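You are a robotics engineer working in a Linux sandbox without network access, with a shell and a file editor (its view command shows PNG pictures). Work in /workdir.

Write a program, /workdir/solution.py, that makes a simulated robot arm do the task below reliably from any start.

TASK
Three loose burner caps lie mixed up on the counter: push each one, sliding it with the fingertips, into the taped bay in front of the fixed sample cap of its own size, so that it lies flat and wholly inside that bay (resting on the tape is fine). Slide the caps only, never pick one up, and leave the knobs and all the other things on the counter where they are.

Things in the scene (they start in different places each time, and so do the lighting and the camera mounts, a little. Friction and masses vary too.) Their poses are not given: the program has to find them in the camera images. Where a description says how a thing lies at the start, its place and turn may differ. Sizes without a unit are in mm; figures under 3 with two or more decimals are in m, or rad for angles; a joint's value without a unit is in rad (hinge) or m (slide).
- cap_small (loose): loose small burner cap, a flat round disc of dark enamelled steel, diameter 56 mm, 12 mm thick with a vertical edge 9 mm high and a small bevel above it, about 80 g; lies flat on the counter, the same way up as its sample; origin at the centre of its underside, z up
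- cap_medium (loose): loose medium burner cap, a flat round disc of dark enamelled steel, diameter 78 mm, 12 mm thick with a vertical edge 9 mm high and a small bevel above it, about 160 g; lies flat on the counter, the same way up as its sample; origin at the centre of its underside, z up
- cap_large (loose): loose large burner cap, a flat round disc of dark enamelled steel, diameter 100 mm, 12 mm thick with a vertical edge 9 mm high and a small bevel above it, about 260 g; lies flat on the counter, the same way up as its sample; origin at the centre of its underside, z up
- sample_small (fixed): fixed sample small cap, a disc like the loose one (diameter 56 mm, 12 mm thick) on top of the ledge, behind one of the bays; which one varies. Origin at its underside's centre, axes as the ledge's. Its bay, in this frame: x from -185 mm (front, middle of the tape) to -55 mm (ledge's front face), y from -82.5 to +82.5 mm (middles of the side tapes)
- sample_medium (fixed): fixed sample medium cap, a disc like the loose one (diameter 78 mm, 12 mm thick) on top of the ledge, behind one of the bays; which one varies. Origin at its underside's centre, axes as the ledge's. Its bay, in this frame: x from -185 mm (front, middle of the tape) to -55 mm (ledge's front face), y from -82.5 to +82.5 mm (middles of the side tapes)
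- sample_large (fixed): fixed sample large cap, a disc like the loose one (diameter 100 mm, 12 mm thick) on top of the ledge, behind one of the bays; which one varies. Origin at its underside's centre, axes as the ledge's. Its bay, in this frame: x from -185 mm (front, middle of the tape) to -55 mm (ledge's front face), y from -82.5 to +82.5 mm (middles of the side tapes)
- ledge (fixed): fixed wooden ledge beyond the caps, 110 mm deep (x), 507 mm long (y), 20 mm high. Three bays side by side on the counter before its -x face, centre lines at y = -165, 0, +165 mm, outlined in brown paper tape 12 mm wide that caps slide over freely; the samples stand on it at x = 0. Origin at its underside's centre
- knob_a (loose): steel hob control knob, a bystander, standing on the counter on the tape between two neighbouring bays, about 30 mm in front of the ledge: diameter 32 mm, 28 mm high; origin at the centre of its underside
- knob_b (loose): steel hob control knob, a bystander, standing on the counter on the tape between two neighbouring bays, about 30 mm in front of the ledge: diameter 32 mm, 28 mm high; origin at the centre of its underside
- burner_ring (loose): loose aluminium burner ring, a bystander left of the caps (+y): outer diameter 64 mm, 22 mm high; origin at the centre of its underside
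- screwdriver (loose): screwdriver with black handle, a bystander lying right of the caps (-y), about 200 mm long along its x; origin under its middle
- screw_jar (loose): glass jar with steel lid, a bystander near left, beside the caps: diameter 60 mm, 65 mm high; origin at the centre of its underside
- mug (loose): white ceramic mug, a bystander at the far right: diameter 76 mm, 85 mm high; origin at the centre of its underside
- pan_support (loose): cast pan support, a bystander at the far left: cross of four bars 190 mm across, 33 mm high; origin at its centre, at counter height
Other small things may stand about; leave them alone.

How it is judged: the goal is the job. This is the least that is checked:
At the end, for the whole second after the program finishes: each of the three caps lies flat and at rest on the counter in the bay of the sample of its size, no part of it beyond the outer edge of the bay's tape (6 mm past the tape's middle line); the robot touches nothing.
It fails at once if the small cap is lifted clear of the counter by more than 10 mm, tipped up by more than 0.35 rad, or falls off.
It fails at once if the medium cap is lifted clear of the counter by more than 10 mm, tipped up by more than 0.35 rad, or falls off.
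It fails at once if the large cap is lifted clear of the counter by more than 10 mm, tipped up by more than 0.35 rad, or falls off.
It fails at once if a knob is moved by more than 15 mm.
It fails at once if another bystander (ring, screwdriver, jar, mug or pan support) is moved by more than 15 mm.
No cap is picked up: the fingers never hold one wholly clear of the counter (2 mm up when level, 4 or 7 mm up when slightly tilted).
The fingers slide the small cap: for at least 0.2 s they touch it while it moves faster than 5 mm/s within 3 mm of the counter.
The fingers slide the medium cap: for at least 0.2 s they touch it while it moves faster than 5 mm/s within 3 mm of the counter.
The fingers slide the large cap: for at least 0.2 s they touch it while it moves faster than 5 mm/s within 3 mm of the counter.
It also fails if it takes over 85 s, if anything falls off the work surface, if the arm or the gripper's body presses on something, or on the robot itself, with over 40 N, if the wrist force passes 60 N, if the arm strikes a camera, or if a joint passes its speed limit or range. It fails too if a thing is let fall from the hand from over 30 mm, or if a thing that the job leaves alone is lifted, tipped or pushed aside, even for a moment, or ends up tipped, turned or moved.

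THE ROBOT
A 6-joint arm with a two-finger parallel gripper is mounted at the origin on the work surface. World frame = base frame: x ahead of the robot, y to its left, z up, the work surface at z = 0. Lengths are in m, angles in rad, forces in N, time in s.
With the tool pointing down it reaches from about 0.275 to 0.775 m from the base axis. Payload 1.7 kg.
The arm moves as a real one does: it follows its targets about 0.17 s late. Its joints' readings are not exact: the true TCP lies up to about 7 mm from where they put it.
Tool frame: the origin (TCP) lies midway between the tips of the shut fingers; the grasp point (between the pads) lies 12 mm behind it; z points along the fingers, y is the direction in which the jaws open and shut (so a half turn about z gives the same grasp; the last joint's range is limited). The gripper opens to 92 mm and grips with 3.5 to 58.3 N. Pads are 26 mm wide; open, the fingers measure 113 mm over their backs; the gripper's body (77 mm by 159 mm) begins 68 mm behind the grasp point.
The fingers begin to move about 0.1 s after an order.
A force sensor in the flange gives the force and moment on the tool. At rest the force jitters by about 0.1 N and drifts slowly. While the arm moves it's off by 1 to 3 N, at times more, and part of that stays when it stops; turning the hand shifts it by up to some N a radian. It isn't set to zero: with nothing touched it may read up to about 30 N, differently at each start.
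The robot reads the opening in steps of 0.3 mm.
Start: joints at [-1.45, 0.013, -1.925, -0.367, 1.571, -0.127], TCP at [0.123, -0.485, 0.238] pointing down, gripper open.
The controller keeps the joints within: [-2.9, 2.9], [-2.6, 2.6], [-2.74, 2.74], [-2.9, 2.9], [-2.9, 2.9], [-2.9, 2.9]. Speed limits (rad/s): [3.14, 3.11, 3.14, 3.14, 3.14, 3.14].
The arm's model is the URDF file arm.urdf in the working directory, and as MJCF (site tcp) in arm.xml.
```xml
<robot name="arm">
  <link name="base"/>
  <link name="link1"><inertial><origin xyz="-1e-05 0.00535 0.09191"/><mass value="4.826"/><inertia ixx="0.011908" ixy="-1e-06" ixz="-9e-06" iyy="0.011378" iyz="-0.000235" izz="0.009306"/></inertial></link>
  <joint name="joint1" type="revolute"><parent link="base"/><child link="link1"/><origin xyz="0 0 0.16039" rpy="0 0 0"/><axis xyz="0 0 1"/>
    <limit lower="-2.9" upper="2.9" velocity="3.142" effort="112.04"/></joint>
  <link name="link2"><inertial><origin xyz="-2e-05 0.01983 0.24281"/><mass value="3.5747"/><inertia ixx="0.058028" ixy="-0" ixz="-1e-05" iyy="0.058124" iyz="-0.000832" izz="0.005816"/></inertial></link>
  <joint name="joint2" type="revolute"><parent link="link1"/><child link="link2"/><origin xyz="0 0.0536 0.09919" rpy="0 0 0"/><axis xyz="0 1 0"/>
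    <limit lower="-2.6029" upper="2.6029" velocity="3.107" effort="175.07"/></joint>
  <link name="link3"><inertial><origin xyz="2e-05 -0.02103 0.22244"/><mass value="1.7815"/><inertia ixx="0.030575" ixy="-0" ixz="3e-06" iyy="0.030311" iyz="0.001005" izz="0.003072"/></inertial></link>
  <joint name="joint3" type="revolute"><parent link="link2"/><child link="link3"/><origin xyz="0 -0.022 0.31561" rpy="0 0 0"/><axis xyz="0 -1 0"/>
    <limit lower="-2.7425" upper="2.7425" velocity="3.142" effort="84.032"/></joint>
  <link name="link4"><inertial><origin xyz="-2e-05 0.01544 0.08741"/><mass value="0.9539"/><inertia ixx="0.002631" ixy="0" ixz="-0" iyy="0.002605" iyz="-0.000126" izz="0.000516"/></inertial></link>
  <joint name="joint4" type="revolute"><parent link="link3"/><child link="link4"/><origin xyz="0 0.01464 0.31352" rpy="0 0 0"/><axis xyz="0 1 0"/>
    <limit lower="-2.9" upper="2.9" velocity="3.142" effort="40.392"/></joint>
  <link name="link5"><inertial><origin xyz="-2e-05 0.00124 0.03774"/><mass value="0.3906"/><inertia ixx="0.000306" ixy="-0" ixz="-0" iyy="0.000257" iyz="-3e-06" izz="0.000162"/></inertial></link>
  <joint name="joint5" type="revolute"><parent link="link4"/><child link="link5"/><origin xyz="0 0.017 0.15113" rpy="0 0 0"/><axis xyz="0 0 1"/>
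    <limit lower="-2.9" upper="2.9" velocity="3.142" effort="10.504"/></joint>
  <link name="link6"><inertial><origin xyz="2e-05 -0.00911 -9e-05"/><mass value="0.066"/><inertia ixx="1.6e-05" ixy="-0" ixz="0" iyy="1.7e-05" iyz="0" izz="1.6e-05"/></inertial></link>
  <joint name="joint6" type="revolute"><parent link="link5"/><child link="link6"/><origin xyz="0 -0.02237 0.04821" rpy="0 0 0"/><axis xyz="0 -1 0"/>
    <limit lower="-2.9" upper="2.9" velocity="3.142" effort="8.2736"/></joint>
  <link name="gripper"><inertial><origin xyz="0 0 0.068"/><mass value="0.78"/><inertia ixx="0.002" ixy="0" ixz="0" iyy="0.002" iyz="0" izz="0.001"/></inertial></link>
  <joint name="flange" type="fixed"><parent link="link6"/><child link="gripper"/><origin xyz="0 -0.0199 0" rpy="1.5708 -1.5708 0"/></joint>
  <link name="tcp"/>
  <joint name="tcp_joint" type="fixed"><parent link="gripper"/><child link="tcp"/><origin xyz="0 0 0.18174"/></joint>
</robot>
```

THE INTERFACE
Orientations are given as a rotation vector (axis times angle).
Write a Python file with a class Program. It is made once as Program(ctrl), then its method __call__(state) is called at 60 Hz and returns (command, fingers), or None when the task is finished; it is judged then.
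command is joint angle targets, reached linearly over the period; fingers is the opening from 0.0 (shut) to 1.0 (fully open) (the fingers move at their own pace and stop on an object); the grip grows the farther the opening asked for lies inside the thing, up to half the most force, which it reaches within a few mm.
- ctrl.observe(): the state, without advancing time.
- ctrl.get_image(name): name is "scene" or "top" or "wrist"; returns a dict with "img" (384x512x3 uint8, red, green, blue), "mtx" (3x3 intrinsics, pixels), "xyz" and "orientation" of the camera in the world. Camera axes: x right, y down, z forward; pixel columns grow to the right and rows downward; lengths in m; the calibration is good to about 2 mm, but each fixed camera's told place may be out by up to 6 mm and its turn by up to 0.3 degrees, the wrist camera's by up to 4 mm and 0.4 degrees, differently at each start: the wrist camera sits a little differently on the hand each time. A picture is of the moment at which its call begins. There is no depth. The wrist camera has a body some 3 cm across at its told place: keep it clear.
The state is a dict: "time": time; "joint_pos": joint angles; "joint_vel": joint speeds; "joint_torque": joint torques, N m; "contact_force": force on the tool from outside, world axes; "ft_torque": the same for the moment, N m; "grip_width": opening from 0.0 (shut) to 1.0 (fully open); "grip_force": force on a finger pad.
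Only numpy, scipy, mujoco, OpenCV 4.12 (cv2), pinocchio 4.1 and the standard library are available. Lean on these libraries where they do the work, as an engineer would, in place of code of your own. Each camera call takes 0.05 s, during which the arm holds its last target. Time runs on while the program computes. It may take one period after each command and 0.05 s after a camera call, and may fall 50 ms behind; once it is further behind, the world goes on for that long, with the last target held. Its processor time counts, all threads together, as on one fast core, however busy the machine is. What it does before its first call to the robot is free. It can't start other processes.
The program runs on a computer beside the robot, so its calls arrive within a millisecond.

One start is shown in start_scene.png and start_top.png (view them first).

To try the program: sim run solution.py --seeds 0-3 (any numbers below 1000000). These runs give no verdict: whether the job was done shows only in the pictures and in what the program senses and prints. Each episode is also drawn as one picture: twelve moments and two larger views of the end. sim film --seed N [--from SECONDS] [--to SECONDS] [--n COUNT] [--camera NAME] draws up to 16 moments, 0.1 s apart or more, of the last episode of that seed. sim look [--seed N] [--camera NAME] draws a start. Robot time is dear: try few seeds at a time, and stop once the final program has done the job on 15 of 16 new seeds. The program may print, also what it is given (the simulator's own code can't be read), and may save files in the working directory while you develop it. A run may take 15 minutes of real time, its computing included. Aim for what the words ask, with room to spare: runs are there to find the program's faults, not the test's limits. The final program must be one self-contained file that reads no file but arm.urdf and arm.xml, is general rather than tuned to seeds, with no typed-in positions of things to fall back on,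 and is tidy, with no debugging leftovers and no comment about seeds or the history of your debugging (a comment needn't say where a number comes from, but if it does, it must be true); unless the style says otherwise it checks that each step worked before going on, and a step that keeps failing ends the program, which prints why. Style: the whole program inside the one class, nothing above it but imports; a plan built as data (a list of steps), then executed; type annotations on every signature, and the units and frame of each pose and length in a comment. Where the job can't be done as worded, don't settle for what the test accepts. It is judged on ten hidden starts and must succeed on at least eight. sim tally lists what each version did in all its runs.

```bash
cd /workdir; ls -la; cat arm.xml; sim --help; nproc
```

View /workdir/start_scene.png

View /workdir/start_top.png

```text
total 584
drwxr-xr-x  3 agent agent   4096 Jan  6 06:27 .
drwxr-xr-x 23 root  root    4096 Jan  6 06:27 ..
-rw-r--r--  1 agent agent   3044 Jan  1  1970 arm.urdf
-rw-r--r--  1 agent agent   2080 Jan  1  1970 arm.xml
drwxr-xr-x  2 agent agent   4096 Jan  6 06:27 pics
-rw-r--r--  1 agent agent 306351 Jan  1  1970 start_scene.png
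-rw-r--r--  1 agent agent 268389 Jan  1  1970 start_top.png
<mujoco model="arm">
  <compiler angle="radian" eulerseq="XYZ"/>
  <worldbody>
    <body name="link1" pos="0 0 0.16039" euler="0 0 0">
      <joint name="joint1" axis="0 0 1" range="-2.9 2.9" armature="2.47"/>
      <inertial pos="-1e-05 0.00535 0.09191" mass="4.826" fullinertia="0.011908 0.011378 0.009306 -1e-06 -9e-06 -0.000235"/>
      <body name="link2" pos="0 0.0536 0.09919" euler="0 0 0">
        <joint name="joint2" axis="0 1 0" range="-2.6029 2.6029" armature="6.54"/>
        <inertial pos="-2e-05 0.01983 0.24281" mass="3.5747" fullinertia="0.058028 0.058124 0.005816 -0 -1e-05 -0.000832"/>
        <body name="link3" pos="0 -0.022 0.31561" euler="0 0 0">
          <joint name="joint3" axis="0 -1 0" range="-2.7425 2.7425" armature="2.24"/>
          <inertial pos="2e-05 -0.02103 0.22244" mass="1.7815" fullinertia="0.030575 0.030311 0.003072 -0 3e-06 0.001005"/>
          <body name="link4" pos="0 0.01464 0.31352" euler="0 0 0">
            <joint name="joint4" axis="0 1 0" range="-2.9 2.9" armature="0.344"/>
            <inertial pos="-2e-05 0.01544 0.08741" mass="0.9539" fullinertia="0.002631 0.002605 0.000516 0 -0 -0.000126"/>
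            <body name="link5" pos="0 0.017 0.15113" euler="0 0 0">
              <joint name="joint5" axis="0 0 1" range="-2.9 2.9" armature="0.0664"/>
              <inertial pos="-2e-05 0.00124 0.03774" mass="0.3906" fullinertia="0.000306 0.000257 0.000162 -0 -0 -3e-06"/>
              <body name="link6" pos="0 -0.02237 0.04821" euler="0 0 0">
                <joint name="joint6" axis="0 -1 0" range="-2.9 2.9" armature="0.0193"/>
                <inertial pos="2e-05 -0.00911 -9e-05" mass="0.066" fullinertia="1.6e-05 1.7e-05 1.6e-05 -0 0 0"/>
                <body name="gripper" pos="0 -0.0199 0" euler="1.5708 -1.5708 0">
                  <inertial pos="0 0 0.068" mass="0.78" diaginertia="0.002 0.002 0.001"/>
                  <site name="tcp" pos="0 0 0.18174"/>
                </body>
              </body>
            </body>
          </body>
        </body>
      </body>
    </body>
  </worldbody>
</mujoco>usage: sim [-h] {run,look,film,tally} ...

positional arguments:
  {run,look,film,tally}

options:
  -h, --help            show this help message and exit
4
```

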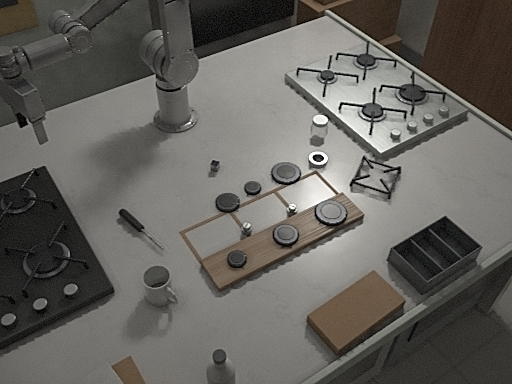

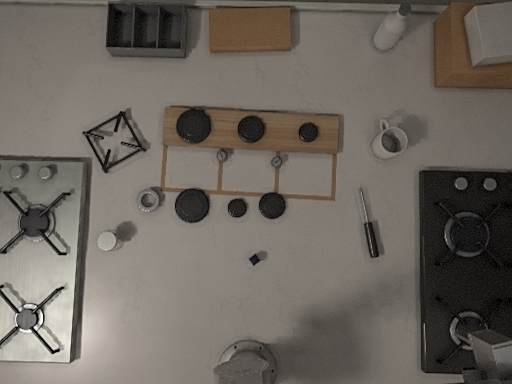

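```bash
cd /workdir; for c in run look film tally; do sim $c --help; done; for s in 1 2 3 4 5 6 7 8 9 10 11 12; do sim look --seed $s --camera top; done; ls pics; sim tally
```

```text
usage: sim run [-h] [--seeds SEEDS] [--film] program

positional arguments:
  program

options:
  -h, --help     show this help message and exit
  --seeds SEEDS
  --film
usage: sim look [-h] [--seed SEED] [--camera CAMERA]

options:
  -h, --help       show this help message and exit
  --seed SEED
  --camera CAMERA
usage: sim film [-h] [--seed SEED] [--from START] [--to STOP] [--n N]
                [--camera CAMERA]

options:
  -h, --help       show this help message and exit
  --seed SEED
  --from START
  --to STOP
  --n N
  --camera CAMERA
usage: sim tally [-h] [program]

positional arguments:
  program

options:
  -h, --help  show this help message and exit
picture: /workdir/pics/look_1.png
picture: /workdir/pics/look_2.png
picture: /workdir/pics/look_3.png
picture: /workdir/pics/look_4.png
picture: /workdir/pics/look_5.png
picture: /workdir/pics/look_6.png
picture: /workdir/pics/look_7.png
picture: /workdir/pics/look_8.png
picture: /workdir/pics/look_9.png
picture: /workdir/pics/look_10.png
picture: /workdir/pics/look_11.png
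picture: /workdir/pics/look_12.png
look_1.png
look_10.png
look_11.png
look_12.png
look_2.png
look_3.png
look_4.png
look_5.png
look_6.png
look_7.png
look_8.png
look_9.png
no runs yet
```

```bash
cd /workdir; python3 -c "
import cv2,numpy as np
ims=[cv2.imread(f'pics/look_{i}.png') for i in range(1,13)]
print(ims[0].shape)
cv2.imwrite('m.png',np.vstack([np.hstack(ims[i*3:i*3+3]) for i in range(4)]))
"
```

View /workdir/m.png

```text
(384, 512, 3)
```

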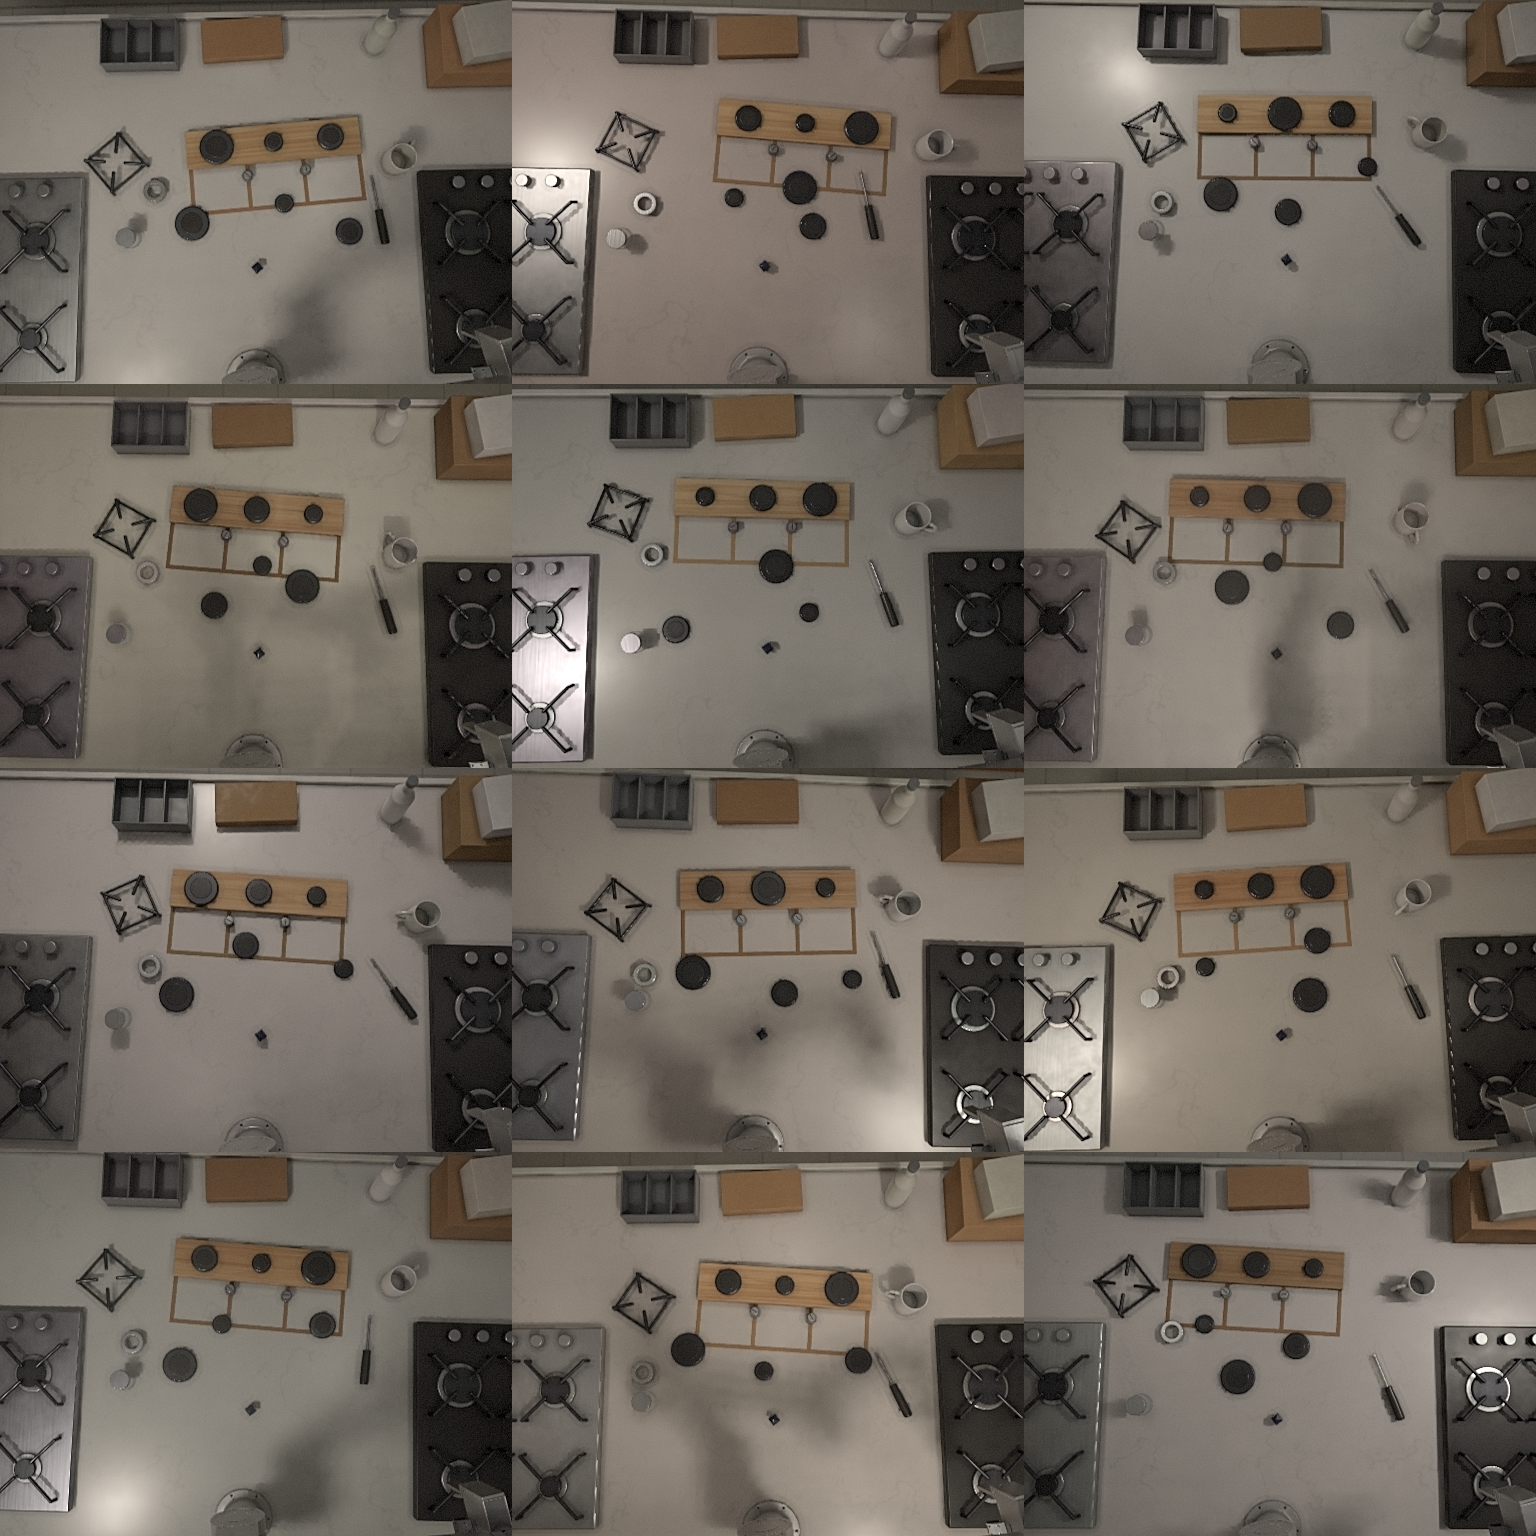

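```bash
cd /workdir; mkdir -p dev; cat > dev/probe.py <<'E'
import numpy as np, mujoco, pickle, cv2, time
from scipy.spatial.transform import Rotation as R
class Program:
    def __init__(s, ctrl):
        s.c=ctrl; s.m=mujoco.MjModel.from_xml_path('arm.xml'); s.d=mujoco.MjData(s.m)
        s.log=[]; s.tr=[]; s.g=s.run()
    def fk(s,q):
        s.d.qpos[:]=q; mujoco.mj_kinematics(s.m,s.d); mujoco.mj_comPos(s.m,s.d)
        return s.d.site_xpos[0].copy(), s.d.site_xmat[0].reshape(3,3).copy()
    def ik(s,p,Rm,q):
        q=q.copy()
        for i in range(100):
            pp,rr=s.fk(q); e=np.r_[p-pp,R.from_matrix(Rm@rr.T).as_rotvec()]
            if np.abs(e).max()<1e-6: break
            J=np.zeros((6,6)); mujoco.mj_jacSite(s.m,s.d,J[:3],J[3:],0)
            dq=np.linalg.solve(J.T@J+1e-5*np.eye(6),J.T@e); q+=dq*min(1,.3/np.abs(dq).max())
        return q
    def snap(s,tag):
        st=s.c.observe()
        s.log.append((tag,st,s.fk(st['joint_pos']),{n:s.c.get_image(n) for n in ('scene','top','wrist')}))
    def go(s,p,yaw,g,T):
        Rm=R.from_euler('z',yaw).as_matrix()@np.diag([1,-1,-1.])
        q1=s.ik(np.array(p),Rm,s.q); print(np.round(q1,2))
        n=int(T*60)
        for i in range(n+40):
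            u=min(1,(i+1)/n); u=u*u*(3-2*u)
            yield s.q+(q1-s.q)*u,g
        s.q=q1
    def run(s):
        s.q=np.array(s.c.observe()['joint_pos']); print(s.fk(s.q))
        s.snap('start')
        p,r=s.fk(s.q); y0=np.arctan2(r[1,0],r[0,0]); print(y0)
        yield from s.go([.3,-.3,.25],y0+.7,1,1.5)
        yield from s.go([.4,0,.25],y0+1.4,1,1.5); s.snap('a')
        yield from s.go([.4,0,.12],y0+1.4,0,1.5); s.snap('b')
        yield from s.go([.4,0,.12],y0+1.4+1.57,0.4,1.5); s.snap('c')
        yield from s.go([.4,0,.12],y0+1.4-1.57,0.4,2.5); s.snap('d')
        pickle.dump((s.log,s.tr),open('dev/probe.pkl','wb'))
    def __call__(s,st):
        o=next(s.g,None); s.tr.append((st,o)); return o
E
sim run dev/probe.py --seeds 1; ls . dev pics
```

```text
seed 1: ran (13.88 s)
  peaks (forces smoothed over 0.04 s; joint_speed as a share of its limit): {'wrist_N': 0.63, 'joint_speed': 0.59}
  printed:
    (array([ 0.12261347, -0.48445594,  0.23794997]), array([[ 2.45262752e-01, -9.69456631e-01, -1.49226135e-04],
           [-9.69455770e-01, -2.45262735e-01,  1.30434124e-03],
           [-1.30110187e-03, -1.75238184e-04, -9.99999138e-01]]))
    -1.3230053992001671
    [-0.94 -0.26 -2.12 -0.29  1.57 -0.31]
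    [-0.16 -0.35 -2.18 -0.27  1.57 -0.24]
    [-0.16 -0.05 -2.45 -0.83  1.57 -0.24]
    [-0.16 -0.05 -2.45 -0.83  1.57 -1.81]
    [-0.16 -0.05 -2.45 -0.83  1.57  1.33]
seed 1 drawn, picture: /workdir/pics/film_1_1.png
1 run
.:
arm.urdf
arm.xml
dev
m.png
pics
start_scene.png
start_top.png

dev:
probe.pkl
probe.py

pics:
film_1_1.png
look_1.png
look_10.png
look_11.png
look_12.png
look_2.png
look_3.png
look_4.png
look_5.png
look_6.png
look_7.png
look_8.png
look_9.png
```

```bash
cd /workdir; python3 -c "
import pickle,cv2,numpy as np
from scipy.spatial.transform import Rotation as R
np.set_printoptions(precision=4,suppress=True)
L,tr=pickle.load(open('dev/probe.pkl','rb'))
rows=[]
for tag,st,(p,r),ims in L:
    print(tag,p,st['contact_force'],st['grip_width'])
    for n,i in ims.items():
        if tag=='start': print(n,i['mtx'],i['xyz'],R.from_rotvec(i['orientation']).as_matrix())
    w=ims['wrist']; print(' wrist in tool',r.T@(w['xyz']-p), r.T@R.from_rotvec(w['orientation']).as_matrix())
    rows.append(np.hstack([i['img'][...,::-1] for i in ims.values()]))
cv2.imwrite('m.png',np.vstack(rows))
"
```

View /workdir/m.png

View /workdir/pics/film_1_1.png

```text
start [ 0.1226 -0.4845  0.2379] [ 0.587  -4.9215 -2.0796] 1.000380683054166
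scene [[525.104    0.     256.0158]
 [  0.     525.104  197.6711]
 [  0.       0.       1.    ]] [ 1.422  -0.6244  1.211 ] [[ 0.5635  0.6053 -0.5623]
 [ 0.8261 -0.4066  0.3901]
 [ 0.0075 -0.6843 -0.7291]]
top [[416.3774   0.     256.2889]
 [  0.     416.3774 186.9018]
 [  0.       0.       1.    ]] [ 0.3851 -0.0066  1.2011] [[-0.0201 -0.9928  0.1182]
 [-0.9998  0.0203  0.0007]
 [-0.0031 -0.1182 -0.993 ]]
wrist [[430.719    0.     259.4756]
 [  0.     430.719  192.1423]
 [  0.       0.       1.    ]] [ 0.1291 -0.564   0.3982] [[-0.9694 -0.2357 -0.0688]
 [-0.2456  0.9311  0.2698]
 [ 0.0005  0.2785 -0.9604]]
 wrist in tool [ 0.0785  0.0132 -0.1603] [[ 0.0003 -0.9608 -0.2772]
 [ 1.      0.0001  0.0007]
 [-0.0007 -0.2772  0.9608]]
a [ 0.4    -0.0001  0.2499] [ 2.3365  3.898  -2.5458] 1.000380683054166
 wrist in tool [ 0.0785  0.0131 -0.1603] [[ 0.0004 -0.9608 -0.2772]
 [ 1.      0.0002  0.0008]
 [-0.0007 -0.2772  0.9608]]
b [0.4001 0.     0.1201] [ 2.75    4.4056 -1.9533] 0.006156188818794867
 wrist in tool [ 0.0785  0.0131 -0.1603] [[ 0.0003 -0.9608 -0.2773]
 [ 1.      0.0001  0.0007]
 [-0.0006 -0.2773  0.9608]]
c [0.4  0.   0.12] [-6.8087  7.1528 -1.7712] 0.4001522732216663
 wrist in tool [ 0.0785  0.0131 -0.1603] [[ 0.0004 -0.9608 -0.2772]
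 [ 1.      0.0002  0.0007]
 [-0.0007 -0.2772  0.9608]]
d [0.4  0.   0.12] [-0.1546 -5.8015 -1.6209] 0.4001522732216663
 wrist in tool [ 0.0785  0.0132 -0.1603] [[ 0.0003 -0.9608 -0.2772]
 [ 1.      0.0001  0.0007]
 [-0.0007 -0.2772  0.9608]]
```

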